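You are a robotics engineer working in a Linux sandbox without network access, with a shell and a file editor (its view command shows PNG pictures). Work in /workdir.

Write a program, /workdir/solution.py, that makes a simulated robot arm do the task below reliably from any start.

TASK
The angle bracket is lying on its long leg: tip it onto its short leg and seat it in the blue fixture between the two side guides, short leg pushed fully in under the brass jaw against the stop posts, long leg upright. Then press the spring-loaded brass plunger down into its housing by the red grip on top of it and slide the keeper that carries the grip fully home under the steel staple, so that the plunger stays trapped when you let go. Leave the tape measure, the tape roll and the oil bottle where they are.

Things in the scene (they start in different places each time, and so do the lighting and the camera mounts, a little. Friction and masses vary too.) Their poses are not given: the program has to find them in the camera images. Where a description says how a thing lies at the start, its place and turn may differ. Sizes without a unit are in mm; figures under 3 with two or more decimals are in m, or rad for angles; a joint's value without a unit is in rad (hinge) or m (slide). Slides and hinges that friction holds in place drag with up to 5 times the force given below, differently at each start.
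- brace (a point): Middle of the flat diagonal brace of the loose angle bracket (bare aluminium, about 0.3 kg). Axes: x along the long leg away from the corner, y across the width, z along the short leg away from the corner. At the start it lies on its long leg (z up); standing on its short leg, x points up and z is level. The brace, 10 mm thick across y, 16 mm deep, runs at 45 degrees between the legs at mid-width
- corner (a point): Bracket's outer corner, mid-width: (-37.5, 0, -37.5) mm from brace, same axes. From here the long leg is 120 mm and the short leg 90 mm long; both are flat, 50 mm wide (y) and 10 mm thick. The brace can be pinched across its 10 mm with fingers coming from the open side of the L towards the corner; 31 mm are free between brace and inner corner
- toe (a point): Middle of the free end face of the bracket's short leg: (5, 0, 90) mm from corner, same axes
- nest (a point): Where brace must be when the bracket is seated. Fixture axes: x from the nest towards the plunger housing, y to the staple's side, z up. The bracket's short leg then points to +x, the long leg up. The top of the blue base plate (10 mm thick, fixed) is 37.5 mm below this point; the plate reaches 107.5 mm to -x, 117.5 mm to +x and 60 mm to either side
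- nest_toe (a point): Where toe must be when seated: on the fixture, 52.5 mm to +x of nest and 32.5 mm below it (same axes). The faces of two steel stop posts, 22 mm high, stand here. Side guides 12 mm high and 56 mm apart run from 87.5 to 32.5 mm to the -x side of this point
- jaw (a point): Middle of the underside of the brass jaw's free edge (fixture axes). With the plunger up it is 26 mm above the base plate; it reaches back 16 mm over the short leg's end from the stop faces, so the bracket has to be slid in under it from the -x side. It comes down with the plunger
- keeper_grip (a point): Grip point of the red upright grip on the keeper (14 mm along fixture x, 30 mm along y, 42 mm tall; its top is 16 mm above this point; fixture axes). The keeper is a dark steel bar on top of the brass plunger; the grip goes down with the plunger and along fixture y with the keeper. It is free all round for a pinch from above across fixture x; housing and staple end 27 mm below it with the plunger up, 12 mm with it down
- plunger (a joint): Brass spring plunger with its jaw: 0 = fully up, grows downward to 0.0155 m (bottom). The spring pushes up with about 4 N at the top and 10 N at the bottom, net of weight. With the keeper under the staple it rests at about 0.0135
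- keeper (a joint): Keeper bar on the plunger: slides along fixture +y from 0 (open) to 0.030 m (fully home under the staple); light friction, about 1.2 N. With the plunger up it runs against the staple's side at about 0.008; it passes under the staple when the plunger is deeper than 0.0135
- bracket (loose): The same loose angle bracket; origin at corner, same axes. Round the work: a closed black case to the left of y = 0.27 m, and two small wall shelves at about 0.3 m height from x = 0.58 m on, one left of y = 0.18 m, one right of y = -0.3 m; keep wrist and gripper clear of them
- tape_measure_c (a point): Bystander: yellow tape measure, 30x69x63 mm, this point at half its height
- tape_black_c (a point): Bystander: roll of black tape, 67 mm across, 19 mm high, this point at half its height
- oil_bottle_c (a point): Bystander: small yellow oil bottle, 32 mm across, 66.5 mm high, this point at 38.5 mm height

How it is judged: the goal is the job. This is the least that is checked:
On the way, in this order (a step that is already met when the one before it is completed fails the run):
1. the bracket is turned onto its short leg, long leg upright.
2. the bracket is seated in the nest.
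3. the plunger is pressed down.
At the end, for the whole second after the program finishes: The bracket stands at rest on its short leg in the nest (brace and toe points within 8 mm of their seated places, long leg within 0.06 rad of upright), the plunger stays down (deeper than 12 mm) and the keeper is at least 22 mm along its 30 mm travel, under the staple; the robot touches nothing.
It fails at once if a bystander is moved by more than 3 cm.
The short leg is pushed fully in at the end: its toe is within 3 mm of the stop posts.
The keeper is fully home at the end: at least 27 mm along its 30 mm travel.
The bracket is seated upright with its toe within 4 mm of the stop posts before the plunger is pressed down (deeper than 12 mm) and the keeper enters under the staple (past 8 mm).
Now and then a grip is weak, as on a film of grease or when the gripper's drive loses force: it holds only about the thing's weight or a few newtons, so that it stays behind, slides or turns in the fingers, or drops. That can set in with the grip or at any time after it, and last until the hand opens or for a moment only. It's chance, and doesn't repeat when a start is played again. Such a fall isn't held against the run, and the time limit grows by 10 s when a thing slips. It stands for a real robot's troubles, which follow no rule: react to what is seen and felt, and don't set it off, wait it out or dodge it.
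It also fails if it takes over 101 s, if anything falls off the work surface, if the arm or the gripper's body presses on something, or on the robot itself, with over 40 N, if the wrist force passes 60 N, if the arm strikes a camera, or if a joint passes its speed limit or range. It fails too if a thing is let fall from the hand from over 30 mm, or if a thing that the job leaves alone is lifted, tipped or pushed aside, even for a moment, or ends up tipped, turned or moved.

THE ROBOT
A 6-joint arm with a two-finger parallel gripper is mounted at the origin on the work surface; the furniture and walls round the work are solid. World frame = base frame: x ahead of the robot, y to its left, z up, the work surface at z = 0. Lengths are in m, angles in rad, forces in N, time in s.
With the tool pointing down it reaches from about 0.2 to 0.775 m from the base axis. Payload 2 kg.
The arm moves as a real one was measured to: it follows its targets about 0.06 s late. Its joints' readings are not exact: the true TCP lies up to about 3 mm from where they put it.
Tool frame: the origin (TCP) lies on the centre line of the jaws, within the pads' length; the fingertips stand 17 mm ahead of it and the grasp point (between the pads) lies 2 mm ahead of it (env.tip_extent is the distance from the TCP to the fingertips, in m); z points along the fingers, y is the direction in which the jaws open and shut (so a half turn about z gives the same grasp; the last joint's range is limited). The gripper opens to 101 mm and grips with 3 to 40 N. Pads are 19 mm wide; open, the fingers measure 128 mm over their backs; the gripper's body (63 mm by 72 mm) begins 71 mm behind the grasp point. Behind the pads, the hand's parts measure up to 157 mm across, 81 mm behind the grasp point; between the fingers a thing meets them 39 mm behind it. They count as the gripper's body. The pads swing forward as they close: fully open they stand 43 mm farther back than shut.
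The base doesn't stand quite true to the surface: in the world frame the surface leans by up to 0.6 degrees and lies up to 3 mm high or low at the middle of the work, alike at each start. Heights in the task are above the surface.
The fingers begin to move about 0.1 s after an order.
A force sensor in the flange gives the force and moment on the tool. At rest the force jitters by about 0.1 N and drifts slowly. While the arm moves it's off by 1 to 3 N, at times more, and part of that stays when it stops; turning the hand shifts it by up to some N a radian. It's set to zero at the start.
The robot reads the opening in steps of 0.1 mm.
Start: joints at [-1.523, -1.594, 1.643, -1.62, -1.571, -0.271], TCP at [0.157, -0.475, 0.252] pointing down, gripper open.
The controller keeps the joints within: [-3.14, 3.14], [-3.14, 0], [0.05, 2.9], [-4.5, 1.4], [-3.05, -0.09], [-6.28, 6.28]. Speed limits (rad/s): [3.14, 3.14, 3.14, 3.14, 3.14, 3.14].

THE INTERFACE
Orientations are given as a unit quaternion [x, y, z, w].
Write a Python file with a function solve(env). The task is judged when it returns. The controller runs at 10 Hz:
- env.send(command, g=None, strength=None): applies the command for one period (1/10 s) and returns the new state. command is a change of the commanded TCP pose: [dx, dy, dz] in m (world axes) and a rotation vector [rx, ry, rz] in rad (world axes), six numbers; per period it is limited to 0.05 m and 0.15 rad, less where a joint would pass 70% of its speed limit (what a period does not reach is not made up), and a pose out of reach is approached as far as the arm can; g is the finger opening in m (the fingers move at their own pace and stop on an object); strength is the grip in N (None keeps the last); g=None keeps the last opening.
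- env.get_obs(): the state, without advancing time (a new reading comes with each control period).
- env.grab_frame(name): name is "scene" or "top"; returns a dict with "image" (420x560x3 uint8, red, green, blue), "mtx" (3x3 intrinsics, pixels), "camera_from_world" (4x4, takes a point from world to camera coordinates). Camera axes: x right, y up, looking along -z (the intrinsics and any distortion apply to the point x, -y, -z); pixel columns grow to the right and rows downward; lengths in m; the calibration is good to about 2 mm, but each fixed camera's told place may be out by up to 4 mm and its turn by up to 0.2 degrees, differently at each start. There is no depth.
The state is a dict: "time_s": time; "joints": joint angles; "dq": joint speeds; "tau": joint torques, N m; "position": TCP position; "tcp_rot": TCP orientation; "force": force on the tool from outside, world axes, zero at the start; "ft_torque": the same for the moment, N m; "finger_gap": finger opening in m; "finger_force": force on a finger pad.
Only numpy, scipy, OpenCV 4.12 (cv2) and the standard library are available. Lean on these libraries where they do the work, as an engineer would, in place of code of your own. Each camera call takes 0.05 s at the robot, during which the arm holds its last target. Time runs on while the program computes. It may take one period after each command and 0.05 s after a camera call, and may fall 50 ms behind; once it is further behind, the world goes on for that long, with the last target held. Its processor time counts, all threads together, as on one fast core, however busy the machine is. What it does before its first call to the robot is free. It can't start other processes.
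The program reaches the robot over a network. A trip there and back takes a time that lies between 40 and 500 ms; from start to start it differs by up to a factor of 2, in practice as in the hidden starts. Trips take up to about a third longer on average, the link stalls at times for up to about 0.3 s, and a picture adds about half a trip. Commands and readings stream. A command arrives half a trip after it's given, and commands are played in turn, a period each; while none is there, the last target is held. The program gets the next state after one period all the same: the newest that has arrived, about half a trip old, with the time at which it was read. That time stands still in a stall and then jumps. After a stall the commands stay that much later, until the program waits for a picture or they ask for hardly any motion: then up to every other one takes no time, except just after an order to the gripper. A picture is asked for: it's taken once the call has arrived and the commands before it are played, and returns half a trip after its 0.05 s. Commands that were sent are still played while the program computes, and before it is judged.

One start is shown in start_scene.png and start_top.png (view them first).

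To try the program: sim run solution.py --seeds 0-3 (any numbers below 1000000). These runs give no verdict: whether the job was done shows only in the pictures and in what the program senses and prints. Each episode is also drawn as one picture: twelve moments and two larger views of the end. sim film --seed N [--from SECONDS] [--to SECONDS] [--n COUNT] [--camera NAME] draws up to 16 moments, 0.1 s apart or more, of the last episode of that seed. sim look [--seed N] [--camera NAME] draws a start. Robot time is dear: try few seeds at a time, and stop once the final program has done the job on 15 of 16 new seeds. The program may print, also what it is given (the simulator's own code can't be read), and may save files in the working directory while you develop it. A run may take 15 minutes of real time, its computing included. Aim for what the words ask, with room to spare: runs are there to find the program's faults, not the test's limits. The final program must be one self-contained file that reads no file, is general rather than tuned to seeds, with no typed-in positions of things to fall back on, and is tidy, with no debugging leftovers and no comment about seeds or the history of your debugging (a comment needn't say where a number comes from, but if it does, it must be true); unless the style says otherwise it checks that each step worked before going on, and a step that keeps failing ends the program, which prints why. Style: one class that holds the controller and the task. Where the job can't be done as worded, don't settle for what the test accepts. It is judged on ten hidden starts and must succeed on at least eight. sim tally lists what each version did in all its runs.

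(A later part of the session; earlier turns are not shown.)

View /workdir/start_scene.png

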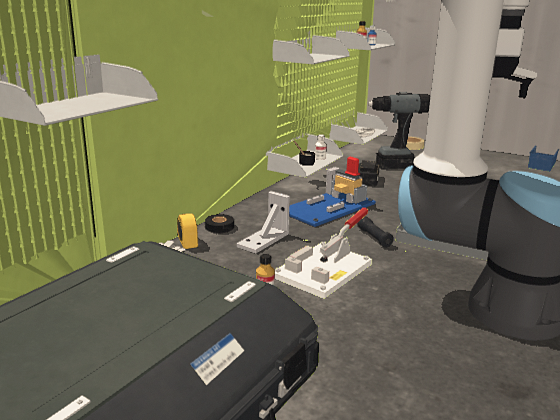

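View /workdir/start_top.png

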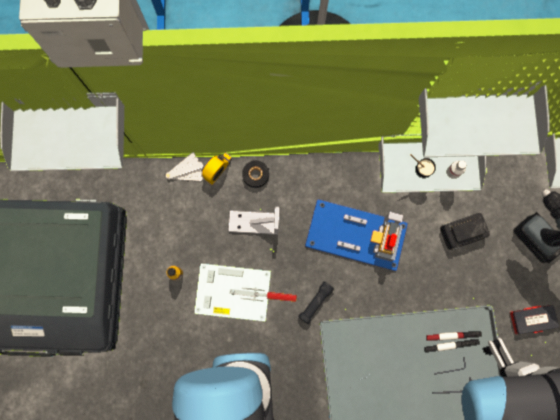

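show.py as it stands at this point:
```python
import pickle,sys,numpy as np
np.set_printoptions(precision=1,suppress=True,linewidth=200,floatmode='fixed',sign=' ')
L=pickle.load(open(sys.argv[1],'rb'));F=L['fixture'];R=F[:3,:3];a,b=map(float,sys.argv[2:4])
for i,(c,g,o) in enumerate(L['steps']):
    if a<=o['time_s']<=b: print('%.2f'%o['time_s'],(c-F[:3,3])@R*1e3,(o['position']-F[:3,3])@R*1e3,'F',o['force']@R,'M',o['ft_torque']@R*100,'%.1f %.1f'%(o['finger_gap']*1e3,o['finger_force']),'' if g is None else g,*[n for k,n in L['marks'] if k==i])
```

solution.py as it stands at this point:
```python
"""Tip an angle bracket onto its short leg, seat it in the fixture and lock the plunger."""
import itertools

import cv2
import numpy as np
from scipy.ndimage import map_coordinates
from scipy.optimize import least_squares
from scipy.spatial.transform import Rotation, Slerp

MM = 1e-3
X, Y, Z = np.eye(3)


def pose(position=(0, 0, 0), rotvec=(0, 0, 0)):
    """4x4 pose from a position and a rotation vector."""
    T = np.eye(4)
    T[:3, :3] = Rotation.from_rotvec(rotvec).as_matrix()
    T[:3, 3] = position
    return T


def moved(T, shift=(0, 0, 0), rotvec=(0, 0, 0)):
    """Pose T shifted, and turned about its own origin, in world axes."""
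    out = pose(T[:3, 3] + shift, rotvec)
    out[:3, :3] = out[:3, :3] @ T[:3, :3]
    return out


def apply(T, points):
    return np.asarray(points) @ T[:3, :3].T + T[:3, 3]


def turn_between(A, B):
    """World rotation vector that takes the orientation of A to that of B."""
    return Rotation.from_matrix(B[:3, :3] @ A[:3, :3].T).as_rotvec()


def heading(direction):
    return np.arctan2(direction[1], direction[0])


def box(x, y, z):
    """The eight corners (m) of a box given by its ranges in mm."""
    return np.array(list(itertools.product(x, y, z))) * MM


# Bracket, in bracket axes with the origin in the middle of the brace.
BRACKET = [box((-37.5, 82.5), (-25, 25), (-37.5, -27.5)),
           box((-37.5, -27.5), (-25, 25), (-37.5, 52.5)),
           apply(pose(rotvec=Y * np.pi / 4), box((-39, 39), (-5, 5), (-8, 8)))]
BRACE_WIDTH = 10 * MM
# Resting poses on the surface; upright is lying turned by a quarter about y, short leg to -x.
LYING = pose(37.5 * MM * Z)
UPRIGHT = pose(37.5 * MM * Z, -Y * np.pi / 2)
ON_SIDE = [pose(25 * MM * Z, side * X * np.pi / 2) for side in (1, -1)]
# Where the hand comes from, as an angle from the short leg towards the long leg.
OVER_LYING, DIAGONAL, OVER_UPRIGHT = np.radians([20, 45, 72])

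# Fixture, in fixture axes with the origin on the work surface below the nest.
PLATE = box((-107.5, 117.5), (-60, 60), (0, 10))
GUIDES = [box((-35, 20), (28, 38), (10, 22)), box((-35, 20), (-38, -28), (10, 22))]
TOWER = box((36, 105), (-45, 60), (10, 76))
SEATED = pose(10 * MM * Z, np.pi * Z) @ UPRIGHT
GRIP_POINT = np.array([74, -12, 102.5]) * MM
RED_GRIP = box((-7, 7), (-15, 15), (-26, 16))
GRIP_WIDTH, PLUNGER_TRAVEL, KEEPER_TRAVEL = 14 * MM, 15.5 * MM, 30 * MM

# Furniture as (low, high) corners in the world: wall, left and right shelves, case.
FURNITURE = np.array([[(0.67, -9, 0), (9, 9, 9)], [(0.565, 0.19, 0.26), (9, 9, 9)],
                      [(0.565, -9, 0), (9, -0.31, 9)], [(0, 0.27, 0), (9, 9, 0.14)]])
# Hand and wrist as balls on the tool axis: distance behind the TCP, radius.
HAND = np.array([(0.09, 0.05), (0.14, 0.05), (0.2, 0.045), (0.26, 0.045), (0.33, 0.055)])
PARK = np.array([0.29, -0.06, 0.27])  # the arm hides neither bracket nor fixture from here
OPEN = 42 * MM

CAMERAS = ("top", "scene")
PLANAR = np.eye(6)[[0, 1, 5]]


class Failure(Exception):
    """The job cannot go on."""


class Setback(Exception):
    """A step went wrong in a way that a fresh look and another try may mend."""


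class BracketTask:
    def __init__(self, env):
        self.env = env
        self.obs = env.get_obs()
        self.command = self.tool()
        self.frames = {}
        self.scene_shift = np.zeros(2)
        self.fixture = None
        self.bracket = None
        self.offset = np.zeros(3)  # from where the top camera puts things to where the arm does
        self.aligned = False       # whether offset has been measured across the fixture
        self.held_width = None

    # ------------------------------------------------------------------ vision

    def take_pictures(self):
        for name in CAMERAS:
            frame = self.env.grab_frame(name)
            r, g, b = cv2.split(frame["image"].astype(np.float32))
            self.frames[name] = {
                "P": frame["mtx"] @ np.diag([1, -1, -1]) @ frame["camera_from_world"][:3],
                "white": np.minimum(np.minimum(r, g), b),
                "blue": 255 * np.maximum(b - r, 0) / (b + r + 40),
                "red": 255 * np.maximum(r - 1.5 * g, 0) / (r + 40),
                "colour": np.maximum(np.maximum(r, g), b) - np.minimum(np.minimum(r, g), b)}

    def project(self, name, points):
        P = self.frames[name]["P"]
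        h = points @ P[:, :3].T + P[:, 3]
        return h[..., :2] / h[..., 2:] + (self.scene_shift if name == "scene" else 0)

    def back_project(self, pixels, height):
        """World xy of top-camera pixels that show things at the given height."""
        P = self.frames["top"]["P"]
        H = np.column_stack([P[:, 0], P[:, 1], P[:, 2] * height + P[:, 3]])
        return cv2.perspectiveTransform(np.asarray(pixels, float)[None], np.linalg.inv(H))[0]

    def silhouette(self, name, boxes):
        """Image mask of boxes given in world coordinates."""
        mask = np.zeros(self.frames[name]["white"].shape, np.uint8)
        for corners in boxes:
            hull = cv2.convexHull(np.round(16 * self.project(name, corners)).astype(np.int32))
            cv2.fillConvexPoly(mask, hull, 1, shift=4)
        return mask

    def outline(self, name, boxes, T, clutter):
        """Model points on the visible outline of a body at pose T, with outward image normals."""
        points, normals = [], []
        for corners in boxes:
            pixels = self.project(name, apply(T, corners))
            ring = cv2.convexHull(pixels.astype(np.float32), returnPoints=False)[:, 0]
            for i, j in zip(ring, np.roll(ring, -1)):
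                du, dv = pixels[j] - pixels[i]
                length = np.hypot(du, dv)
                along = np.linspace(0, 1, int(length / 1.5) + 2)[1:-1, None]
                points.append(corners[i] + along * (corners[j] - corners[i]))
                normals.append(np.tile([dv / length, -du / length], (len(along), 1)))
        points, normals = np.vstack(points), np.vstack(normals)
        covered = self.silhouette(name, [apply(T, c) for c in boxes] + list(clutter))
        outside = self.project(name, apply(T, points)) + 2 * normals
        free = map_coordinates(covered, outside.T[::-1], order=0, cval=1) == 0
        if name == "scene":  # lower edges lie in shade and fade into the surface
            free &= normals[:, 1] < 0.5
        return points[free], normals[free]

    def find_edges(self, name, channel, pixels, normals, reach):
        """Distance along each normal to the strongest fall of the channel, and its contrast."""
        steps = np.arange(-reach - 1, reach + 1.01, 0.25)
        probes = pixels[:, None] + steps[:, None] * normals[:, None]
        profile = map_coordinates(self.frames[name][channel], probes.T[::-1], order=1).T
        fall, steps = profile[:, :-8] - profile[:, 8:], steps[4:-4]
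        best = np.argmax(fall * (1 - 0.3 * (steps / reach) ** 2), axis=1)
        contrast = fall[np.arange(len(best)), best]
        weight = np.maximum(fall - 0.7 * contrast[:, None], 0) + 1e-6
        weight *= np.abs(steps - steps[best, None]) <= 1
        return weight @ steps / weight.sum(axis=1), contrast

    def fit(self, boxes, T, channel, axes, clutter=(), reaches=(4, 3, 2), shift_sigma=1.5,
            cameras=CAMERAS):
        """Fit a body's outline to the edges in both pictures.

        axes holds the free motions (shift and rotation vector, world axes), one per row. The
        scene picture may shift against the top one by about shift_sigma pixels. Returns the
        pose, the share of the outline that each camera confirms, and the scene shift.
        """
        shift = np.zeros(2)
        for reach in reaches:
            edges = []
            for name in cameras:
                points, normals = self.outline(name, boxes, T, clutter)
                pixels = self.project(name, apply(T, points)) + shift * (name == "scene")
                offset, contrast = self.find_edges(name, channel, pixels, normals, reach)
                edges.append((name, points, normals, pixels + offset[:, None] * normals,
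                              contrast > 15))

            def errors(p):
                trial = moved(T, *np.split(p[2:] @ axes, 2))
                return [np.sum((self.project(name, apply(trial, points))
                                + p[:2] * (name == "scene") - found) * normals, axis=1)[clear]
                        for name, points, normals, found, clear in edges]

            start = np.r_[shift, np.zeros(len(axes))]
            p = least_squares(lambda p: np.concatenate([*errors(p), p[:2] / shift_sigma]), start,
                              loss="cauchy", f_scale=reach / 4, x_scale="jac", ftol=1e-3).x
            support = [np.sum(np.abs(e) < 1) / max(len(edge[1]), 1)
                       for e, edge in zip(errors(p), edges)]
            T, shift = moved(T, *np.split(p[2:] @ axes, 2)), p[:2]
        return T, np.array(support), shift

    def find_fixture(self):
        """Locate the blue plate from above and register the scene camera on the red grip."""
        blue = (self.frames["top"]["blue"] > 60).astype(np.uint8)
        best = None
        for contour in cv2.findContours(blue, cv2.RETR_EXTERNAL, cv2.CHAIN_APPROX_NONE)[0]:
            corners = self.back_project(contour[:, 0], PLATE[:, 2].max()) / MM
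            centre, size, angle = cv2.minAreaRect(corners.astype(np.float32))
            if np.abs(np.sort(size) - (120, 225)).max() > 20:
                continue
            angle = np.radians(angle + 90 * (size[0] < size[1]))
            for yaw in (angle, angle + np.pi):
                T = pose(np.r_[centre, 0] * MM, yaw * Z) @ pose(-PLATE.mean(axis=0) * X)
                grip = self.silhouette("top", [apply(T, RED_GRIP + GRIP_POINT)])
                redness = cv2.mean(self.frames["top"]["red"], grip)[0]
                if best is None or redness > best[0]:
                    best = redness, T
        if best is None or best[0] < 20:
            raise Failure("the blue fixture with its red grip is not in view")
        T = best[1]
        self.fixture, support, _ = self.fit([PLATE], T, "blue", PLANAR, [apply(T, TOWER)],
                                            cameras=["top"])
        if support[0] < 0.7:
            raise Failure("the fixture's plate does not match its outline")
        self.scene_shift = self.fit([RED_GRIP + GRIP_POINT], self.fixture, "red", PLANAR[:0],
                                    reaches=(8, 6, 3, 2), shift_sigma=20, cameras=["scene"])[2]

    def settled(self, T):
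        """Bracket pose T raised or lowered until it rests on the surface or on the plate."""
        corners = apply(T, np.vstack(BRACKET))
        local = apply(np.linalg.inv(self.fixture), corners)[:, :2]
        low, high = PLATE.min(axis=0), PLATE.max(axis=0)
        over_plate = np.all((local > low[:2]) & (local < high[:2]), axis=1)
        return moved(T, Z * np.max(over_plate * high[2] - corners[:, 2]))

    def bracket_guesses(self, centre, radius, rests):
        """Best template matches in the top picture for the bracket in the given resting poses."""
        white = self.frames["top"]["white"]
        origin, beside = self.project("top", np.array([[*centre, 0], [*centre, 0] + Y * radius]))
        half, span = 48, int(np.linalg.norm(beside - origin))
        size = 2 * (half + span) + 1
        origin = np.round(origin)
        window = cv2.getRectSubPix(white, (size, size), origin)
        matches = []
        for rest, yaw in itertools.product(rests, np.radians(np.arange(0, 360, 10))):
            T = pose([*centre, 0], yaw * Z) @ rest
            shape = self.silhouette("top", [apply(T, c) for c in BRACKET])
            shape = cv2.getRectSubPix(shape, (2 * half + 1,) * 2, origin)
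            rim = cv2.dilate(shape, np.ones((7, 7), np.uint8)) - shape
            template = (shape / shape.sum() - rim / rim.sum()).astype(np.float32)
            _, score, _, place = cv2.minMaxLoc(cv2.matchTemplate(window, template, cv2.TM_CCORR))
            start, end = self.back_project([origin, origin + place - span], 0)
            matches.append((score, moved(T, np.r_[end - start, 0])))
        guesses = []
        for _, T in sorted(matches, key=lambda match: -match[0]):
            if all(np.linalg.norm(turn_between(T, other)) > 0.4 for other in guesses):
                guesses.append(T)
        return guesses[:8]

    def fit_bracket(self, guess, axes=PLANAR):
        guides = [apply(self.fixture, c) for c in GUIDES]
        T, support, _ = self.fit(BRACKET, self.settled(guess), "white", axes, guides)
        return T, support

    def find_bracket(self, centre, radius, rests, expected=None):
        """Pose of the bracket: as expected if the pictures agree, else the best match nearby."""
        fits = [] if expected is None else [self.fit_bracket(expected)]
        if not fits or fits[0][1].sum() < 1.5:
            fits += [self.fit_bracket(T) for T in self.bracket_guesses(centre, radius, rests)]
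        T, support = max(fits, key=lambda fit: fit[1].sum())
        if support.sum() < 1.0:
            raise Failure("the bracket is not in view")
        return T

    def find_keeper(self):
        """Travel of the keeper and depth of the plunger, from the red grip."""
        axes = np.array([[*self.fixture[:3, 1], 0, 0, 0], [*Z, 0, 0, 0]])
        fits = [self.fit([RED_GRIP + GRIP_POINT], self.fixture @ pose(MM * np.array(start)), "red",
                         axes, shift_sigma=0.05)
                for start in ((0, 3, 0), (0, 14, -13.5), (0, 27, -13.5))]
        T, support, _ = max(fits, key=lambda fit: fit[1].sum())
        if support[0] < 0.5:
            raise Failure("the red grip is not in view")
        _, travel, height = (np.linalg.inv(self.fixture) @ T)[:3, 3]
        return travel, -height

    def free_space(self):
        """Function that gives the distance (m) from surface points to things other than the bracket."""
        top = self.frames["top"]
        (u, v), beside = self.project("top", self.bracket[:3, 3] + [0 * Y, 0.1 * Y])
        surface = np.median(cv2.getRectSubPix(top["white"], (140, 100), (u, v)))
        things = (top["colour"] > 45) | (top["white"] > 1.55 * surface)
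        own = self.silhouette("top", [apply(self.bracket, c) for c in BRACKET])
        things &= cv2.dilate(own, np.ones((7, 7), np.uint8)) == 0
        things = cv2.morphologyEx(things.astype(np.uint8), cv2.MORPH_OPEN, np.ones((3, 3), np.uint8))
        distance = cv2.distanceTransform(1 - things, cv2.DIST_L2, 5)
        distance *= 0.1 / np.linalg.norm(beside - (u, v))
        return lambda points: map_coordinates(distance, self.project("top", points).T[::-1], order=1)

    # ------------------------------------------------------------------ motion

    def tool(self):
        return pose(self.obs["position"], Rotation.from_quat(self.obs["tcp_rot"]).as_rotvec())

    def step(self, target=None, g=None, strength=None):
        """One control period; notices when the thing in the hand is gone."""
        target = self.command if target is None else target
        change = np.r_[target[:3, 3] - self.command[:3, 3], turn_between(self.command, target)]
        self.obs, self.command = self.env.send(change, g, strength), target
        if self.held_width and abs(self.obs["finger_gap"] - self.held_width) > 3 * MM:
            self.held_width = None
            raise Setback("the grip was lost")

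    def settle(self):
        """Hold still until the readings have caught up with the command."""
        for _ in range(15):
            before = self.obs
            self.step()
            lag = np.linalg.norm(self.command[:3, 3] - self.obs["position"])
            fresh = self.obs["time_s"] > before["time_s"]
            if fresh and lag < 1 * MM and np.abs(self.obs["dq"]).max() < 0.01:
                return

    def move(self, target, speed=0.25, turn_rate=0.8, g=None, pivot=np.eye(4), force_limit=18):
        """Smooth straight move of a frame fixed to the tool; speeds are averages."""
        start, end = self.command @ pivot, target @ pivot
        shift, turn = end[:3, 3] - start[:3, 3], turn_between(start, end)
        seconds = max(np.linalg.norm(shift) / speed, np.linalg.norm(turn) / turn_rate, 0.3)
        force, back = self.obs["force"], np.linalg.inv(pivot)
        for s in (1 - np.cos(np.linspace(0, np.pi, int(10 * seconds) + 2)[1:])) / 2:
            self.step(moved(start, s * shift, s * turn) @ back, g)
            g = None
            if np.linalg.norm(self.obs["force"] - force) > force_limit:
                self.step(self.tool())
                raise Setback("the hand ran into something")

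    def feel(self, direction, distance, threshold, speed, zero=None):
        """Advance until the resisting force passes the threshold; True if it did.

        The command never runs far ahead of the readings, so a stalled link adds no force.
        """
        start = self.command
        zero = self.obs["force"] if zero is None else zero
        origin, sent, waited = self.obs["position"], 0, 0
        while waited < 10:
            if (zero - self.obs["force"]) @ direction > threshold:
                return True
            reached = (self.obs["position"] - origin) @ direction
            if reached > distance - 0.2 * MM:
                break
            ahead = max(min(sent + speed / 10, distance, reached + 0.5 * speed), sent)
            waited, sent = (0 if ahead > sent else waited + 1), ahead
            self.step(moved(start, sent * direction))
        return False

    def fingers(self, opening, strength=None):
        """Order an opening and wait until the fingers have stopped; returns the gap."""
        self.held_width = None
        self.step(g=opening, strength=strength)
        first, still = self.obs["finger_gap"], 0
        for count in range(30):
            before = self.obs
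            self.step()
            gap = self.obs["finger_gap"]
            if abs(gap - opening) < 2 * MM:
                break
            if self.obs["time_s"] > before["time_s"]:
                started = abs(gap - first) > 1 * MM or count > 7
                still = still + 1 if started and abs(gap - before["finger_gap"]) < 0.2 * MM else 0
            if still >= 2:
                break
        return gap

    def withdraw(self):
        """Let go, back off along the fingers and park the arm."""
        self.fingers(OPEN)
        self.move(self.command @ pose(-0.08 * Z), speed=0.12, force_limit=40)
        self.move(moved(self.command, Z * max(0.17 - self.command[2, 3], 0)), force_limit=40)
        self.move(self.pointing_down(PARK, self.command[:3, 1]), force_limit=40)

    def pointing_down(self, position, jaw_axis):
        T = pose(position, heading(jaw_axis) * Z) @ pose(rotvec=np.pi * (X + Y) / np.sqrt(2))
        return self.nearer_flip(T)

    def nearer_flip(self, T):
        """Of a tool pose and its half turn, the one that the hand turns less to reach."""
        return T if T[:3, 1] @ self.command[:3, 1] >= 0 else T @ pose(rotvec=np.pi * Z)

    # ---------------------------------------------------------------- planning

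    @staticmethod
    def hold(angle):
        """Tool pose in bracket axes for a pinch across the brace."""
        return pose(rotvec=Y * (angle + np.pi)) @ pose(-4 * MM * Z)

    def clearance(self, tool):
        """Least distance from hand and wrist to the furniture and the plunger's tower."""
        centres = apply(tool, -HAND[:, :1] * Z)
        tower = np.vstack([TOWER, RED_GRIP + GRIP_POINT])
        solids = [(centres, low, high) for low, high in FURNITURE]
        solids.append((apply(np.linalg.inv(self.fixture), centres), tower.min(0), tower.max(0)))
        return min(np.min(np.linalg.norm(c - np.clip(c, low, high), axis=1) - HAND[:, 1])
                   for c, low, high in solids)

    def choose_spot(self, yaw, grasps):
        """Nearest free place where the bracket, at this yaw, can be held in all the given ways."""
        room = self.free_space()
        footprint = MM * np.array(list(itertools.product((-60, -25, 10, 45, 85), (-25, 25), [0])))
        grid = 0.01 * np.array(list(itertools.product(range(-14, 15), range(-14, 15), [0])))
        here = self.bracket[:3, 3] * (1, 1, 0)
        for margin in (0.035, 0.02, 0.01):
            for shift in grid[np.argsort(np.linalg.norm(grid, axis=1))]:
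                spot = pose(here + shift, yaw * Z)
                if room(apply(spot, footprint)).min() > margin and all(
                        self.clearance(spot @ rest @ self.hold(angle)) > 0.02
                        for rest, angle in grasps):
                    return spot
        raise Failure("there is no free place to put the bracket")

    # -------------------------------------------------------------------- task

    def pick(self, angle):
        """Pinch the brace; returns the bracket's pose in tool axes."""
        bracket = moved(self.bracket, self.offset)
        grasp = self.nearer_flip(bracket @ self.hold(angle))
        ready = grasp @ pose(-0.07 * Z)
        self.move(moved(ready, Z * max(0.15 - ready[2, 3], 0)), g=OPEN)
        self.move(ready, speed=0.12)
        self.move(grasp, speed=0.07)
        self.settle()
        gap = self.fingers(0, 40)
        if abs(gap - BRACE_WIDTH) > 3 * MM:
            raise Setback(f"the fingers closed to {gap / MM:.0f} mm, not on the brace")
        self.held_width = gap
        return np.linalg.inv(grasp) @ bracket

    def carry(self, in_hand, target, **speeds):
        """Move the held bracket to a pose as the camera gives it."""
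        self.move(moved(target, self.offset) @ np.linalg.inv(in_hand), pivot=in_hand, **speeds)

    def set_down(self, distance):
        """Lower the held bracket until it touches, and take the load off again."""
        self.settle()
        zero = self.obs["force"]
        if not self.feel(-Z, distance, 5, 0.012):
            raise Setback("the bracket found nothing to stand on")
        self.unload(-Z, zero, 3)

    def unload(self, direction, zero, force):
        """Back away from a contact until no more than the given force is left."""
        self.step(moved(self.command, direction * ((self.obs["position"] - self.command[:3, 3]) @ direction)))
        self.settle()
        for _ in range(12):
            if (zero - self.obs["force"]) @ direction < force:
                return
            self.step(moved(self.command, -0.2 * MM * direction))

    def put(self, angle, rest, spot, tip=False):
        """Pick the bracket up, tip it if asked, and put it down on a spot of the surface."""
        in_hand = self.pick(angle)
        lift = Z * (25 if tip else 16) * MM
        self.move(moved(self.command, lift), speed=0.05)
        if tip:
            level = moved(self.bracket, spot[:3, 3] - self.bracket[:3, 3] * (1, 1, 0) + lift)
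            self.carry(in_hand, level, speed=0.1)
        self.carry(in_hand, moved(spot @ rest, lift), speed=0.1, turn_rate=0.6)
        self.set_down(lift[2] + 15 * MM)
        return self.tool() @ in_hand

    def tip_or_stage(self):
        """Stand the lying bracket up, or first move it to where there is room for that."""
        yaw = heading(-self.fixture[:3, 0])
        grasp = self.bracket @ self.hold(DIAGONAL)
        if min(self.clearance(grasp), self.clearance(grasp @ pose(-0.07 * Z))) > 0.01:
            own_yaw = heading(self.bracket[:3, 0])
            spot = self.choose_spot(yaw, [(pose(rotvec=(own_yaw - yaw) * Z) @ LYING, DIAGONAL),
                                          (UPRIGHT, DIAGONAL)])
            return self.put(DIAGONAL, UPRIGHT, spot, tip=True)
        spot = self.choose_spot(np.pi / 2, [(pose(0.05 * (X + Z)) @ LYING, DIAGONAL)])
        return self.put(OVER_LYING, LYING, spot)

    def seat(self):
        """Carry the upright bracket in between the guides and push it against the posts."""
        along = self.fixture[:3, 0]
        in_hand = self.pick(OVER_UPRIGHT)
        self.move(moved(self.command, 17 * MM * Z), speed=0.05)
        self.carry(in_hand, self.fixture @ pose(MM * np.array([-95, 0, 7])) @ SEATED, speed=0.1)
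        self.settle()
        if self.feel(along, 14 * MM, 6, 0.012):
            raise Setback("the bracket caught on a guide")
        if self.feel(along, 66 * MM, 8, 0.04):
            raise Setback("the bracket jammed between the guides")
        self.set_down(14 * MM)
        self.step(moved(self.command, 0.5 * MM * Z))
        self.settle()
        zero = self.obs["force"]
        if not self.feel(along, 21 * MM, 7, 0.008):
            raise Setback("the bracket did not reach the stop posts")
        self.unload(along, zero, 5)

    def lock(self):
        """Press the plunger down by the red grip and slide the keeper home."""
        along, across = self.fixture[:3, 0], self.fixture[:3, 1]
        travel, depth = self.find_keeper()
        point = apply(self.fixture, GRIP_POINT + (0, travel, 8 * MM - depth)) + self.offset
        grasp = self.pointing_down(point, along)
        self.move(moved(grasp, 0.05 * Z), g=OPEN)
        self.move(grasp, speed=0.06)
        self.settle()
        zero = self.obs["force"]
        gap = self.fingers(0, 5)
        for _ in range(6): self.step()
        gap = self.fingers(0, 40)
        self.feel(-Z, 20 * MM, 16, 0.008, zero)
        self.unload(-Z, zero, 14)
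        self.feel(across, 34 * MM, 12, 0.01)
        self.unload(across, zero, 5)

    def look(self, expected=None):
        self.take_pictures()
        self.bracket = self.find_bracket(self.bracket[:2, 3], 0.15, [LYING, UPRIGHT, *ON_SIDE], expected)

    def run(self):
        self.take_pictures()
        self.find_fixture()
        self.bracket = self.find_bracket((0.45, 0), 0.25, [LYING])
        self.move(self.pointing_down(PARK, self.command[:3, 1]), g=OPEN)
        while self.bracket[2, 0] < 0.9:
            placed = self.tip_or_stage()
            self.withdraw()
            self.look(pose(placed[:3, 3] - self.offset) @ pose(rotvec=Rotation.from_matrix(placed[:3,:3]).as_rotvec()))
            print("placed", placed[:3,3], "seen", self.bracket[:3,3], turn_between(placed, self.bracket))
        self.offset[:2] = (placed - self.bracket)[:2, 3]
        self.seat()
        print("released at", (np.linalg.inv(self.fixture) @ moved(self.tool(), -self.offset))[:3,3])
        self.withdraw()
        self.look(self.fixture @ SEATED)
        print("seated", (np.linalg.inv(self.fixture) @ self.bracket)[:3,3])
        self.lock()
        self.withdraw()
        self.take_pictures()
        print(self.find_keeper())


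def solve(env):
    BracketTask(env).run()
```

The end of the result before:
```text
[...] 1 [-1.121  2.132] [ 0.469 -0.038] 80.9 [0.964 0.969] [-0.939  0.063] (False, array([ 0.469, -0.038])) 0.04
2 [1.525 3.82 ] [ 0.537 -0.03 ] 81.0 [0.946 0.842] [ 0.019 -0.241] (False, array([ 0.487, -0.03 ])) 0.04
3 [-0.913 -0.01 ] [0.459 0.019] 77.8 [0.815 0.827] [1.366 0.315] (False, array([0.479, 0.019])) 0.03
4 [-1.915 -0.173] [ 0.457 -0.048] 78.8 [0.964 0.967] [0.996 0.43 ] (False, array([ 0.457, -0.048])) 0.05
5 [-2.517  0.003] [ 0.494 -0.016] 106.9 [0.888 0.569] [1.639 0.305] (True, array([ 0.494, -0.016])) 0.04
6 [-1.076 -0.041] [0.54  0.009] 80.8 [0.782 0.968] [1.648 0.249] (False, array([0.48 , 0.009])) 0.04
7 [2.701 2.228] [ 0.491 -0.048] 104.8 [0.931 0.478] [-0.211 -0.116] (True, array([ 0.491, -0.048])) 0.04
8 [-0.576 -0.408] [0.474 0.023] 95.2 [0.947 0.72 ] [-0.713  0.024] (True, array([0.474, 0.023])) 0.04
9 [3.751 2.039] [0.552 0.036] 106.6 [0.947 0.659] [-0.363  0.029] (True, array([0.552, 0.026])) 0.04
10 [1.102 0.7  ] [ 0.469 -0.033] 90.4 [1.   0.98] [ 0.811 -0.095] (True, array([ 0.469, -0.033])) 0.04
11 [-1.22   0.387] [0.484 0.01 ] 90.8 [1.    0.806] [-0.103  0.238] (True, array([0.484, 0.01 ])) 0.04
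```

```bash
cd /workdir; mkdir -p logs; python3 mkdev.py; sim run dev.py --seeds 10 --film; ls pics
```

```text
seed 10: stopped at 12.97 s: the force at the wrist passed 60 N (12.97 s, 0.15 s of it while the program computed)
  peaks (forces smoothed over 0.04 s; joint_speed as a share of its limit): {'wrist_N': 60.36, 'joint_speed': 0.58}
  printed:
      0.0 bracket [ 0.469  -0.0327  0.0375] up [0. 0. 1.] in fixture [-216.1  -90.8   37.5] [1.   0.98] 8 offset [0. 0. 0.]
      2.5-2.5 choose_spot [ 0.469  -0.0327  0.    ]
    log /workdir/logs/0_1315.pk
seed 10 drawn, picture: /workdir/pics/film_14_10.png
1 run
film_14_10.png
look_1.png
```

View /workdir/pics/film_14_10.png

```bash
cd /workdir; python3 show.py logs/0_* 0 14
```

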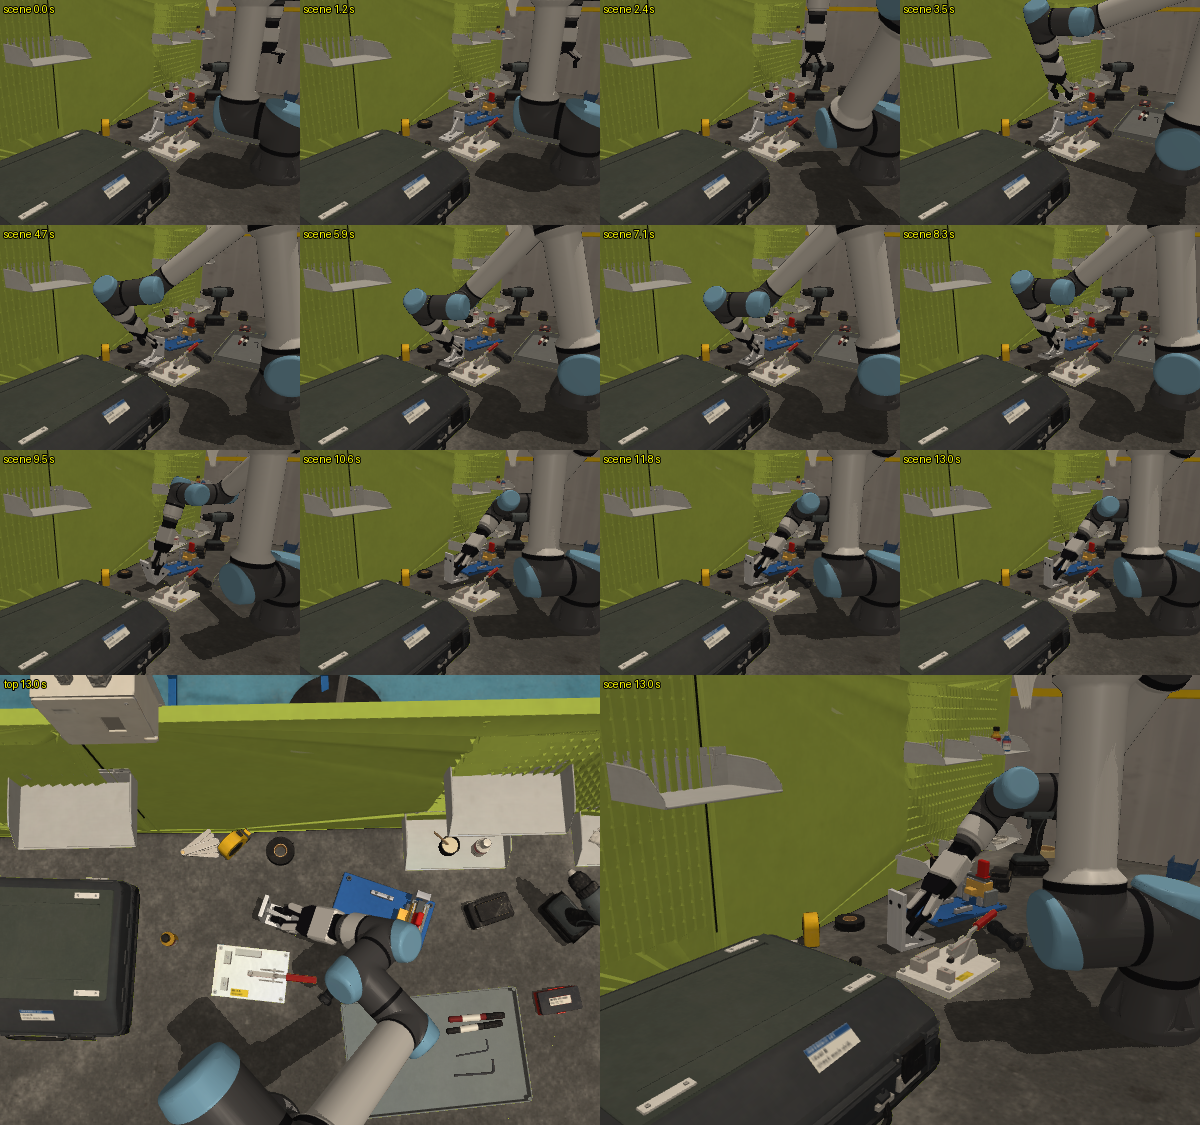

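```text
0.81 [ 303.7 -230.0  252.1] [ 307.0 -229.8  252.0] F [-0.0 -0.0 -0.0] M [ 0.2  0.3  0.9] 100.8 0.0 0.042 find_bracket fit_bracket fit_bracket fit_bracket fit_bracket fit_bracket fit_bracket fit_bracket fit_bracket move
0.91 [ 293.9 -230.4  252.5] [ 307.0 -229.8  252.0] F [ 0.3  0.2  0.1] M [ 1.0 -2.9 -0.8] 100.8 0.0 
0.91 [ 277.9 -231.1  253.2] [ 307.0 -229.8  252.0] F [ 0.3  0.2  0.1] M [ 1.0 -2.9 -0.8] 100.8 0.0 
1.08 [ 256.1 -232.1  254.1] [ 300.0 -230.2  252.1] F [ 1.1 -0.3 -0.1] M [-1.3 -6.5  1.1] 95.3 0.0 
1.21 [ 229.3 -233.3  255.2] [ 289.0 -230.7  252.6] F [ 1.2  0.0 -0.5] M [  0.3 -18.0   1.7] 82.8 0.0 
1.32 [ 198.2 -234.7  256.5] [ 269.8 -231.5  253.4] F [ 0.9  0.4  0.7] M [ 1.4 -4.3  2.4] 68.1 0.0 
1.39 [ 163.8 -236.2  257.9] [ 252.6 -232.2  254.2] F [ 1.6 -0.7  0.3] M [ 0.0 -9.3  1.1] 56.0 0.0 
1.52 [ 127.2 -237.8  259.4] [ 217.6 -233.7  255.7] F [ 0.4  0.8  0.2] M [ 1.7 -2.0  1.4] 42.0 0.0 
1.62 [  89.4 -239.5  261.0] [ 185.2 -235.0  257.1] F [ 0.6 -0.4  0.1] M [ 3.5 -2.1  1.3] 42.0 0.0 
1.72 [  51.6 -241.2  262.6] [ 149.9 -236.5  258.6] F [ 0.8  0.0  0.4] M [ 3.7  0.3  1.2] 42.0 0.0 
1.79 [  15.0 -242.8  264.1] [ 122.3 -237.7  259.7] F [ 0.1 -0.1  0.2] M [-1.8 -2.3  0.1] 42.0 0.0 
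1.92 [ -19.4 -244.3  265.5] [  75.0 -239.7  261.7] F [-0.1 -0.5 -0.1] M [ 5.6  3.2  1.0] 42.0 0.0 
2.02 [ -50.5 -245.7  266.8] [  37.7 -241.3  263.3] F [-0.4 -0.5 -0.9] M [ 4.0  3.7  0.8] 42.0 0.0 
2.12 [ -77.3 -246.9  267.9] [   1.9 -242.9  264.7] F [ 0.3  0.8 -1.0] M [ 4.2  3.0  1.6] 42.0 0.0 
2.21 [ -99.1 -247.9  268.8] [ -28.6 -244.3  266.1] F [ 0.4  0.6  0.4] M [ 2.0  5.5  1.5] 42.0 0.0 
2.32 [-115.1 -248.6  269.5] [ -60.7 -245.8  267.3] F [ 0.2  0.2 -1.2] M [ 1.6  5.7  1.3] 42.0 0.0 
2.36 [-124.9 -249.0  269.9] [ -71.6 -246.4  267.7] F [-3.1 -0.4 -0.2] M [-8.0 64.4  1.1] 42.0 0.0 
2.52 [-128.2 -249.1  270.0] [-103.8 -248.0  269.0] F [ 0.4 -0.3  0.6] M [-2.1  9.5  1.9] 42.0 0.0 
2.61 [-131.0 -246.3  267.6] [-117.1 -248.6  269.6] F [-0.4  0.2  0.3] M [-1.6 12.2  1.7] 42.0 0.0 0.042 choose_spot put pick move
2.72 [-139.1 -238.1  260.5] [-126.0 -249.1  270.0] F [-0.1 -0.3 -0.3] M [-0.8 10.9  2.3] 42.0 0.0 
2.81 [-151.8 -225.0  249.3] [-128.8 -248.4  269.5] F [-0.1 -0.3  0.2] M [-3.8 -0.3 -0.2] 42.0 0.0 
2.92 [-168.2 -208.3  234.9] [-133.0 -243.6  265.6] F [ 0.8 -0.1  0.7] M [-6.3 -6.8  1.5] 42.0 0.0 
2.96 [-186.9 -189.2  218.5] [-136.2 -240.3  262.6] F [ 0.7 -0.7  1.0] M [-18.3   0.6   1.2] 42.0 0.0 
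3.11 [-206.4 -169.3  201.5] [-154.3 -221.2  246.4] F [ 1.6 -0.6  0.0] M [-16.4  12.8   0.3] 42.0 0.0 
3.22 [-225.0 -150.2  185.1] [-172.5 -202.5  230.3] F [ 1.6 -0.5  0.9] M [-22.1  32.7   0.1] 42.0 0.0 
3.32 [-241.4 -133.5  170.7] [-191.6 -183.3  213.8] F [ 0.6 -0.4 -0.2] M [-29.1  52.2   0.3] 42.0 0.0 
3.42 [-254.2 -120.5  159.5] [-211.1 -163.8  196.9] F [ 0.3 -0.6 -0.2] M [-34.3  73.6   2.3] 42.0 0.0 
3.52 [-262.3 -112.2  152.4] [-229.4 -145.6  180.9] F [ 1.1 -0.4 -0.6] M [-40.0  94.4   2.8] 42.0 0.0 
3.62 [-265.0 -109.4  150.0] [-245.0 -130.0  167.3] F [-0.0  0.6 -0.7] M [-42.9 111.5   5.4] 42.0 0.0 
3.72 [-265.0 -109.4  146.0] [-256.5 -118.4  157.0] F [ 0.5  0.8 -0.5] M [-43.9 123.1   6.4] 42.0 0.0  move
3.80 [-265.0 -109.4  135.0] [-262.5 -112.3  151.7] F [-0.1  0.9 -0.5] M [-45.4 139.0  11.6] 42.0 0.0 
3.92 [-265.0 -109.4  119.9] [-265.2 -109.4  148.4] F [ 0.6  0.6  0.2] M [-43.4 118.3   6.4] 42.0 0.0 
4.02 [-265.0 -109.4  104.9] [-265.2 -109.2  142.7] F [ 0.7 -0.1  0.8] M [-43.0 108.7   3.9] 42.0 0.0 
4.12 [-265.0 -109.4   93.9] [-265.2 -109.2  130.7] F [-0.0  1.0  0.1] M [-44.4 112.3   1.2] 42.0 0.0 
4.22 [-265.0 -109.4   89.8] [-265.1 -109.3  115.6] F [-0.2 -0.2  0.4] M [-46.2 117.3   0.7] 42.0 0.0 
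4.31 [-263.9 -109.0   88.6] [-265.0 -109.5  102.6] F [ 0.4 -0.5 -0.1] M [-50.8 122.6  -0.0] 42.0 0.0  move
4.42 [-260.6 -107.7   85.1] [-264.9 -109.6   92.5] F [ 1.0  0.3 -0.5] M [-50.4 121.8   1.2] 42.0 0.0 
4.51 [-255.5 -105.8   79.6] [-264.7 -109.4   89.5] F [ 0.9  0.3 -0.1] M [-48.4 121.1   0.5] 42.0 0.0 
4.56 [-249.0 -103.3   72.7] [-264.2 -109.1   88.8] F [ 0.6  0.1  0.3] M [-47.9 117.8  -0.2] 42.0 0.0 
4.72 [-241.9 -100.6   65.1] [-259.2 -107.0   83.6] F [ 0.3  0.3 -0.3] M [-45.5 115.4   2.7] 42.0 0.0 
4.80 [-234.7  -97.9   57.4] [-254.7 -105.4   78.8] F [ 0.5  0.0  0.6] M [-46.5 116.8   2.7] 42.0 0.0 
4.80 [-228.3  -95.4   50.5] [-254.7 -105.4   78.8] F [ 0.5  0.0  0.6] M [-46.5 116.8   2.7] 42.0 0.0 
4.80 [-223.2  -93.5   45.1] [-254.7 -105.4   78.8] F [ 0.5  0.0  0.6] M [-46.5 116.8   2.7] 42.0 0.0 
5.12 [-219.9  -92.3   41.5] [-234.6  -98.2   57.3] F [ 1.1 -0.1 -0.9] M [-48.5 118.1   0.4] 42.0 0.0 
5.22 [-218.8  -91.8   40.3] [-232.9  -96.9   55.4] F [-0.2  0.2  0.8] M [-42.3 115.2   4.6] 42.0 0.0 
5.30 [-218.8  -91.8   40.3] [-227.8  -95.2   50.0] F [ 0.8  0.6  0.0] M [-48.3 116.3  -1.5] 42.0 0.0  settle
5.41 [-218.8  -91.8   40.3] [-222.5  -93.3   44.3] F [-0.1  0.2 -0.4] M [-47.5 117.5  -1.9] 42.0 0.0 
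5.52 [-218.8  -91.8   40.3] [-219.5  -92.2   41.1] F [ 0.0  0.1 -0.2] M [-45.3 116.9   1.2] 42.0 0.0 
5.54 [-218.8  -91.8   40.3] [-219.2  -92.1   40.8] F [ 0.5 -0.1 -0.2] M [-46.4 116.7   2.2] 42.0 0.0 
5.72 [-218.8  -91.8   40.3] [-218.7  -91.8   40.3] F [ 0.3 -0.4  0.2] M [-46.6 117.0   1.8] 42.0 0.0 
5.81 [-218.8  -91.8   40.3] [-218.7  -91.8   40.3] F [ 0.4 -0.3  0.3] M [-45.7 115.9   2.2] 42.0 0.0 0 fingers
5.90 [-218.8  -91.8   40.3] [-218.8  -91.8   40.3] F [ 0.2 -0.2  0.1] M [-45.5 117.8   2.7] 42.0 0.0 
6.02 [-218.8  -91.8   40.3] [-218.8  -91.8   40.3] F [ 0.4 -0.1  0.1] M [-46.7 116.9   2.0] 42.0 0.0 
6.08 [-218.8  -91.8   40.3] [-218.8  -91.8   40.3] F [ 0.4 -0.2  0.0] M [-45.9 116.6   2.5] 40.8 0.0 
6.22 [-218.8  -91.8   40.3] [-218.8  -91.8   40.3] F [ 0.5 -0.3  0.1] M [-47.1 117.0   3.0] 24.3 0.0 
6.28 [-218.8  -91.8   40.3] [-218.8  -91.8   40.3] F [ 0.4  0.1  0.1] M [-45.8 116.5   2.3] 16.8 0.0 
6.42 [-218.8  -91.8   40.3] [-218.7  -91.7   40.5] F [ 0.3 -0.5  2.4] M [-35.6  69.2  -2.5] 8.5 35.3 
6.51 [-218.8  -91.8   40.3] [-218.7  -91.7   40.5] F [ 0.2 -0.4  2.4] M [-35.4  69.6  -3.2] 8.5 35.3 
6.58 [-218.8  -91.8   40.3] [-218.7  -91.7   40.6] F [ 0.1 -0.5  2.2] M [-35.5  70.4  -3.6] 8.5 35.3 
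6.71 [-218.8  -91.8   42.7] [-218.7  -91.7   40.5] F [ 0.1 -0.4  2.6] M [-35.0  69.7  -2.4] 8.5 35.2  move
6.78 [-218.8  -91.8   49.0] [-218.7  -91.7   40.5] F [ 0.2 -0.5  2.3] M [-35.5  70.9  -3.0] 8.5 35.2 
6.92 [-218.8  -91.8   56.7] [-218.7  -91.8   40.7] F [ 0.3  0.6 -3.7] M [-69.6 194.5   6.6] 8.5 34.6 
7.02 [-218.8  -91.8   62.9] [-218.7  -92.2   42.8] F [ 0.4  0.0 -5.0] M [-81.9 210.4   0.7] 8.5 34.6 
7.12 [-218.8  -91.8   65.3] [-218.8  -92.2   48.9] F [ 0.7  0.3 -4.7] M [-75.4 202.6   2.3] 8.5 34.6 
7.21 [-218.8  -91.8   65.3] [-218.8  -92.1   55.9] F [ 0.8  0.7 -4.3] M [-70.2 191.2   1.5] 8.5 34.6  move
7.31 [-218.8  -91.8   65.3] [-218.8  -92.0   62.1] F [ 0.5  0.6 -3.0] M [-68.3 183.1   2.7] 8.5 34.6 
7.41 [-218.8  -91.8   65.3] [-218.8  -92.0   64.8] F [ 0.7  0.1 -3.4] M [-71.3 188.8   2.6] 8.5 34.6 
7.50 [-218.8  -91.8   65.3] [-218.8  -92.0   65.1] F [ 0.7  0.1 -4.0] M [-75.6 197.5   1.7] 8.5 34.6 
7.62 [-218.7  -91.8   65.3] [-218.8  -92.1   65.0] F [ 0.6  0.0 -4.3] M [-75.6 196.8   2.8] 8.5 34.6  move
7.72 [-218.7  -91.8   65.4] [-218.8  -92.1   65.0] F [ 0.6  0.1 -4.2] M [-74.6 196.6   2.9] 8.5 34.6 
7.80 [-218.6  -91.8   65.5] [-218.8  -92.1   64.9] F [ 0.4 -0.1 -4.5] M [-76.1 201.2   2.2] 8.5 34.6 
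7.89 [-218.5  -91.7   65.6] [-218.8  -92.1   64.9] F [ 0.4 -0.0 -4.6] M [-73.1 198.5   4.8] 8.5 34.6 
8.02 [-218.4  -91.7   65.7] [-218.8  -92.1   64.9] F [ 0.5  0.1 -4.7] M [-73.9 195.9   1.3] 8.5 34.5 
8.10 [-218.2  -91.6   65.8] [-218.7  -92.1   65.0] F [-0.1 -0.0 -4.6] M [-71.4 192.0   1.9] 8.5 34.5 
8.21 [-218.0  -91.6   65.9] [-218.6  -92.1   65.1] F [ 0.2 -0.2 -4.6] M [-68.8 182.6   1.5] 8.5 34.5 
8.32 [-217.8  -91.5   66.1] [-218.5  -92.1   65.2] F [-0.2  0.4 -3.7] M [-66.8 173.4   0.5] 8.5 34.5 
8.42 [-217.5  -91.4   66.2] [-218.3  -92.1   65.3] F [-0.0 -0.4 -4.2] M [-62.1 158.9   0.7] 8.5 34.5 
8.50 [-217.2  -91.4   66.3] [-218.1  -92.0   65.4] F [ 0.1  0.4 -4.6] M [-56.2 147.1   2.4] 8.5 34.5 
8.62 [-216.9  -91.3   66.4] [-217.8  -91.9   65.6] F [-0.2 -0.2 -3.4] M [-49.7 126.4   1.5] 8.5 34.5 
8.71 [-216.6  -91.2   66.5] [-217.6  -91.9   65.7] F [-0.8  0.0 -4.2] M [-43.7 108.3   0.4] 8.5 34.6 
8.78 [-216.2  -91.2   66.5] [-217.3  -91.8   65.7] F [ 0.1  0.1 -4.9] M [-40.9  87.0   0.3] 8.5 34.6 
8.91 [-215.9  -91.1   66.5] [-216.9  -91.7   65.9] F [-0.5 -0.5 -3.8] M [-32.4  62.2  -1.1] 8.5 34.6 
8.96 [-215.5  -91.0   66.5] [-216.7  -91.7   65.9] F [-0.4 -0.5 -4.2] M [-33.9  46.8  -1.2] 8.5 34.6 
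9.11 [-215.2  -91.0   66.4] [-216.2  -91.6   66.0] F [-0.8  0.4 -3.4] M [-18.1   9.9  -1.5] 8.5 34.6 
9.22 [-214.9  -90.9   66.3] [-215.8  -91.5   66.0] F [-0.9  0.6 -3.7] M [-15.8 -21.2  -3.2] 8.5 34.6 
9.32 [-214.6  -90.9   66.2] [-215.5  -91.4   66.0] F [-0.5  0.5 -4.3] M [-11.3 -47.2  -3.9] 8.5 34.6 
9.41 [-214.3  -90.9   66.1] [-215.1  -91.4   66.0] F [-0.4 -0.1 -2.9] M [ -8.2 -71.3  -3.9] 8.5 34.6 
9.50 [-214.0  -90.9   65.9] [-214.8  -91.4   65.8] F [-0.1  0.4 -3.3] M [ -5.1 -96.1  -3.5] 8.5 34.6 
9.62 [-213.8  -90.8   65.8] [-214.5  -91.3   65.8] F [-0.9 -0.1 -3.5] M [  -3.2 -122.8   -4.7] 8.5 34.6 
9.71 [-213.7  -90.8   65.7] [-214.2  -91.2   65.7] F [-0.8  0.0 -3.1] M [  -2.9 -141.2   -5.1] 8.5 34.6 
9.79 [-213.5  -90.8   65.6] [-214.0  -91.2   65.6] F [-0.6  0.2 -3.1] M [  -1.6 -158.9   -4.0] 8.5 34.7 
9.92 [-213.4  -90.8   65.5] [-213.7  -91.1   65.4] F [-1.0  0.3 -3.2] M [  -1.2 -178.5   -4.4] 8.5 34.7 
10.00 [-213.3  -90.8   65.4] [-213.6  -91.1   65.4] F [-1.0 -0.5 -3.5] M [  -0.3 -190.9   -4.3] 8.5 34.7 
10.12 [-213.3  -90.8   65.3] [-213.4  -91.1   65.2] F [-0.9 -0.1 -3.0] M [  -1.7 -203.4   -3.4] 8.5 34.7 
10.19 [-213.3  -90.8   65.3] [-213.3  -91.0   65.2] F [-1.2  0.3 -2.9] M [  -0.1 -208.0   -5.4] 8.5 34.7 
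10.26 [-213.3  -90.8   65.3] [-213.2  -91.0   65.1] F [-1.2  0.3 -3.0] M [  -2.1 -213.1   -4.2] 8.5 34.7  set_down settle
10.42 [-213.3  -90.8   65.3] [-213.2  -91.0   65.1] F [-1.4  0.1 -3.3] M [  -1.4 -221.5   -3.9] 8.5 34.7 
10.50 [-213.3  -90.8   65.3] [-213.2  -91.0   65.1] F [-1.4  0.0 -3.4] M [  -0.6 -221.1   -4.8] 8.5 34.7 
10.59 [-213.3  -90.8   65.3] [-213.2  -91.0   65.1] F [-1.7 -0.0 -3.2] M [  -0.2 -219.1   -3.9] 8.5 34.7 
10.71 [-213.3  -90.8   64.1] [-213.2  -91.0   65.1] F [-1.4  0.1 -3.1] M [  -1.2 -218.6   -4.1] 8.5 34.7  feel
10.81 [-213.3  -90.8   62.9] [-213.2  -91.0   65.1] F [-1.6  0.2 -2.9] M [  -1.7 -218.0   -4.2] 8.5 34.7 
10.90 [-213.3  -90.8   61.7] [-213.2  -91.0   65.1] F [-1.6 -0.2 -2.8] M [  -1.2 -213.7   -3.4] 8.5 34.7 
11.00 [-213.3  -90.8   60.5] [-213.2  -91.0   64.1] F [-1.9 -0.4 -2.9] M [  -2.7 -219.3   -3.8] 8.5 34.7 
11.09 [-213.3  -90.8   59.3] [-213.2  -91.0   63.0] F [-1.5 -0.3 -2.5] M [  -1.9 -218.2   -3.6] 8.5 34.7 
11.12 [-213.3  -90.8   58.1] [-213.2  -91.0   62.6] F [-1.5  0.2 -2.6] M [  -2.5 -218.4   -3.3] 8.5 34.7 
11.12 [-213.3  -90.8   56.9] [-213.2  -91.0   62.6] F [-1.5  0.2 -2.6] M [  -2.5 -218.4   -3.3] 8.5 34.7 
11.42 [-213.3  -90.8   56.8] [-213.2  -91.0   59.2] F [-1.3  0.1 -3.0] M [  -2.6 -221.7   -3.5] 8.5 34.7 
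11.52 [-213.3  -90.8   55.6] [-213.2  -91.0   58.8] F [-1.2  0.2 -2.6] M [  -2.3 -216.4   -4.1] 8.5 34.7 
11.61 [-213.3  -90.8   54.4] [-213.2  -91.0   57.8] F [-1.5  0.3 -2.6] M [  -3.3 -218.5   -3.5] 8.5 34.7 
11.72 [-213.3  -90.8   53.2] [-213.2  -91.0   56.4] F [-1.3  0.0 -2.8] M [  -2.9 -219.7   -4.1] 8.5 34.7 
11.77 [-213.3  -90.8   52.0] [-213.2  -91.0   55.8] F [-1.4  0.2 -2.7] M [  -3.3 -218.9   -4.3] 8.5 34.7 
11.91 [-213.3  -90.8   50.8] [-213.2  -91.0   54.0] F [-1.3 -0.2 -2.6] M [  -1.9 -218.9   -3.2] 8.5 34.7 
12.00 [-213.3  -90.8   49.6] [-213.2  -91.0   53.0] F [-1.2  0.3 -2.6] M [  -3.5 -219.0   -3.2] 8.5 34.7 
12.10 [-213.3  -90.8   48.4] [-213.2  -91.0   51.7] F [-1.3  0.4 -2.7] M [  -3.3 -218.6   -3.9] 8.5 34.7 
12.22 [-213.3  -90.8   47.2] [-213.2  -91.0   50.4] F [-1.0  0.6 -2.5] M [  -3.8 -218.1   -3.3] 8.5 34.7 
12.30 [-213.3  -90.8   46.0] [-213.2  -91.0   49.4] F [-1.0  0.4 -3.1] M [  -2.6 -217.4   -3.0] 8.5 34.7 
12.42 [-213.3  -90.8   44.8] [-213.2  -91.0   48.0] F [-1.1  0.4 -2.2] M [  -4.0 -217.2   -3.2] 8.5 34.7 
12.50 [-213.3  -90.8   43.6] [-213.2  -91.0   47.0] F [-1.3  0.1 -2.2] M [  -3.1 -218.0   -4.0] 8.5 34.7 
12.61 [-213.3  -90.8   42.4] [-213.2  -91.0   45.7] F [-1.6  0.2 -2.8] M [  -2.0 -218.4   -4.2] 8.5 34.7 
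12.67 [-213.3  -90.8   41.2] [-213.2  -91.0   45.0] F [-1.5  0.3 -2.9] M [  -2.2 -218.6   -3.4] 8.5 34.7 
12.81 [-213.3  -90.8   40.0] [-213.6  -90.2   44.4] F [ 2.3 -6.5 31.6] M [-165.0  466.1  149.6] 8.5 38.7
```

```bash
cd /workdir; python3 - <<'E'
s=open('solution.py').read()
s=s.replace("def feel(self, direction, distance, threshold, speed, zero=None):","def feel(self, direction, distance, threshold, lead=1.2 * MM, zero=None):")
s=s.replace("min(sent + speed / 10, distance, reached + 0.5 * speed)","min(sent + lead / 3.5, distance, reached + lead)")
s=s.replace('''    def set_down(self, distance):
        """Lower the held bracket until it touches, and take the load off again."""
        self.settle()''','''    def set_down(self, distance, lead):
        """Lower the held bracket until it touches, and take the load off again."""
        self.step(g=0, strength=12)
        self.settle()''')
s=s.replace("self.feel(-Z, distance, 5, 0.012)","self.feel(-Z, distance, 4, lead)")
s=s.replace("self.set_down(lift[2] + 15 * MM)","self.set_down(lift[2] + 15 * MM, 2.2 * MM)")
a=s.index("        if self.feel(along, 14 * MM");b=s.index("    def lock")
s=s[:a]+'''        self.step(g=0, strength=20)
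        if self.feel(along, 11 * MM, 5, 2 * MM):
            raise Setback("the bracket caught on a guide")
        self.carry(in_hand, self.fixture @ pose(MM * np.array([-7, 0, 4])) @ SEATED, speed=0.04, force_limit=8)
        self.set_down(10 * MM, 1.2 * MM)
        self.step(moved(self.command, 0.5 * MM * Z))
        self.settle()
        zero = self.obs["force"]
        if not self.feel(along, 13 * MM, 6):
            raise Setback("the bracket did not reach the stop posts")
        self.unload(along, zero, 5)

'''+s[b:]
s=s.replace("[-95, 0, 7]","[-93, 0, 7]")
a=s.index("        gap = self.fingers(0, 40)\n        self.feel(-Z, 20");b=s.index("    def look")
s=s[:a]+'''        print("pinch", gap, (self.obs["force"]-zero)@along)
        for _ in range(20):
            f=(self.obs["force"]-zero)@along
            self.step(moved(self.command, along*np.clip(f*0.05,-.4,.4)*MM))
        gap = self.fingers(0, 20)
        self.move(moved(self.command, -12*MM*Z), speed=0.015)
        self.settle()
        self.feel(-Z, 7 * MM, 15, 1*MM, zero)
        self.unload(-Z, zero, 13)
        self.feel(across, 10 * MM, 10, 2*MM)
        self.feel(across, 16 * MM, 10, 4*MM)
        self.feel(across, 9 * MM, 8)
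        self.unload(across, zero, 5)

'''+s[b:]
open('solution.py','w').write(s)
E
python3 mkdev.py; sim run dev.py --seeds 10 --film; python3 show.py logs/1_* 10 100 | cut -c1-150 > o.txt; wc o.txt
```

```text
seed 10: ran (64.08 s, 0.13 s of it while the program computed)
  peaks (forces smoothed over 0.04 s; joint_speed as a share of its limit): {'wrist_N': 34.69, 'joint_speed': 0.58}
  printed:
      0.0 bracket [ 0.469  -0.0327  0.0375] up [0. 0. 1.] in fixture [-216.1  -90.8   37.5] [1.   0.98] 8 offset [0. 0. 0.]
      2.5-2.5 choose_spot [ 0.469  -0.0327  0.    ]
      18.8 bracket [ 0.4672 -0.0315  0.0375] up [ 1.     -0.0002  0.0001] in fixture [-216.6  -92.9   37.5] [0.93 0.98] 1 offset [0. 0. 0.]
    placed [ 0.469  -0.0328  0.0418] seen [ 0.4672 -0.0315  0.0375] [ 0.      0.     -0.0032]
    released at [ 0.003  -0.0002  0.0514]
      39.5 bracket [ 0.4763 -0.2754  0.0475] up [1. 0. 0.] in fixture [ 8.9  0.4 47.5] [0.72 0.81] 1 offset [ 1.8 -1.2  0. ]
    seated [0.0089 0.0004 0.0475]
      39.5-39.5 find_keeper (np.float64(0.0007835927548357491), np.float64(-9.360999786663693e-05))
    pinch 0.01562 7.914579717624229
      62.0-62.0 find_keeper (np.float64(0.027936676008263994), np.float64(0.013308032987555169))
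    (np.float64(0.027936676008263994), np.float64(0.013308032987555169))
    log /workdir/logs/1_1375.pk
seed 10 drawn, picture: /workdir/pics/film_15_10.png
1 run
  506  9589 50635 o.txt
```

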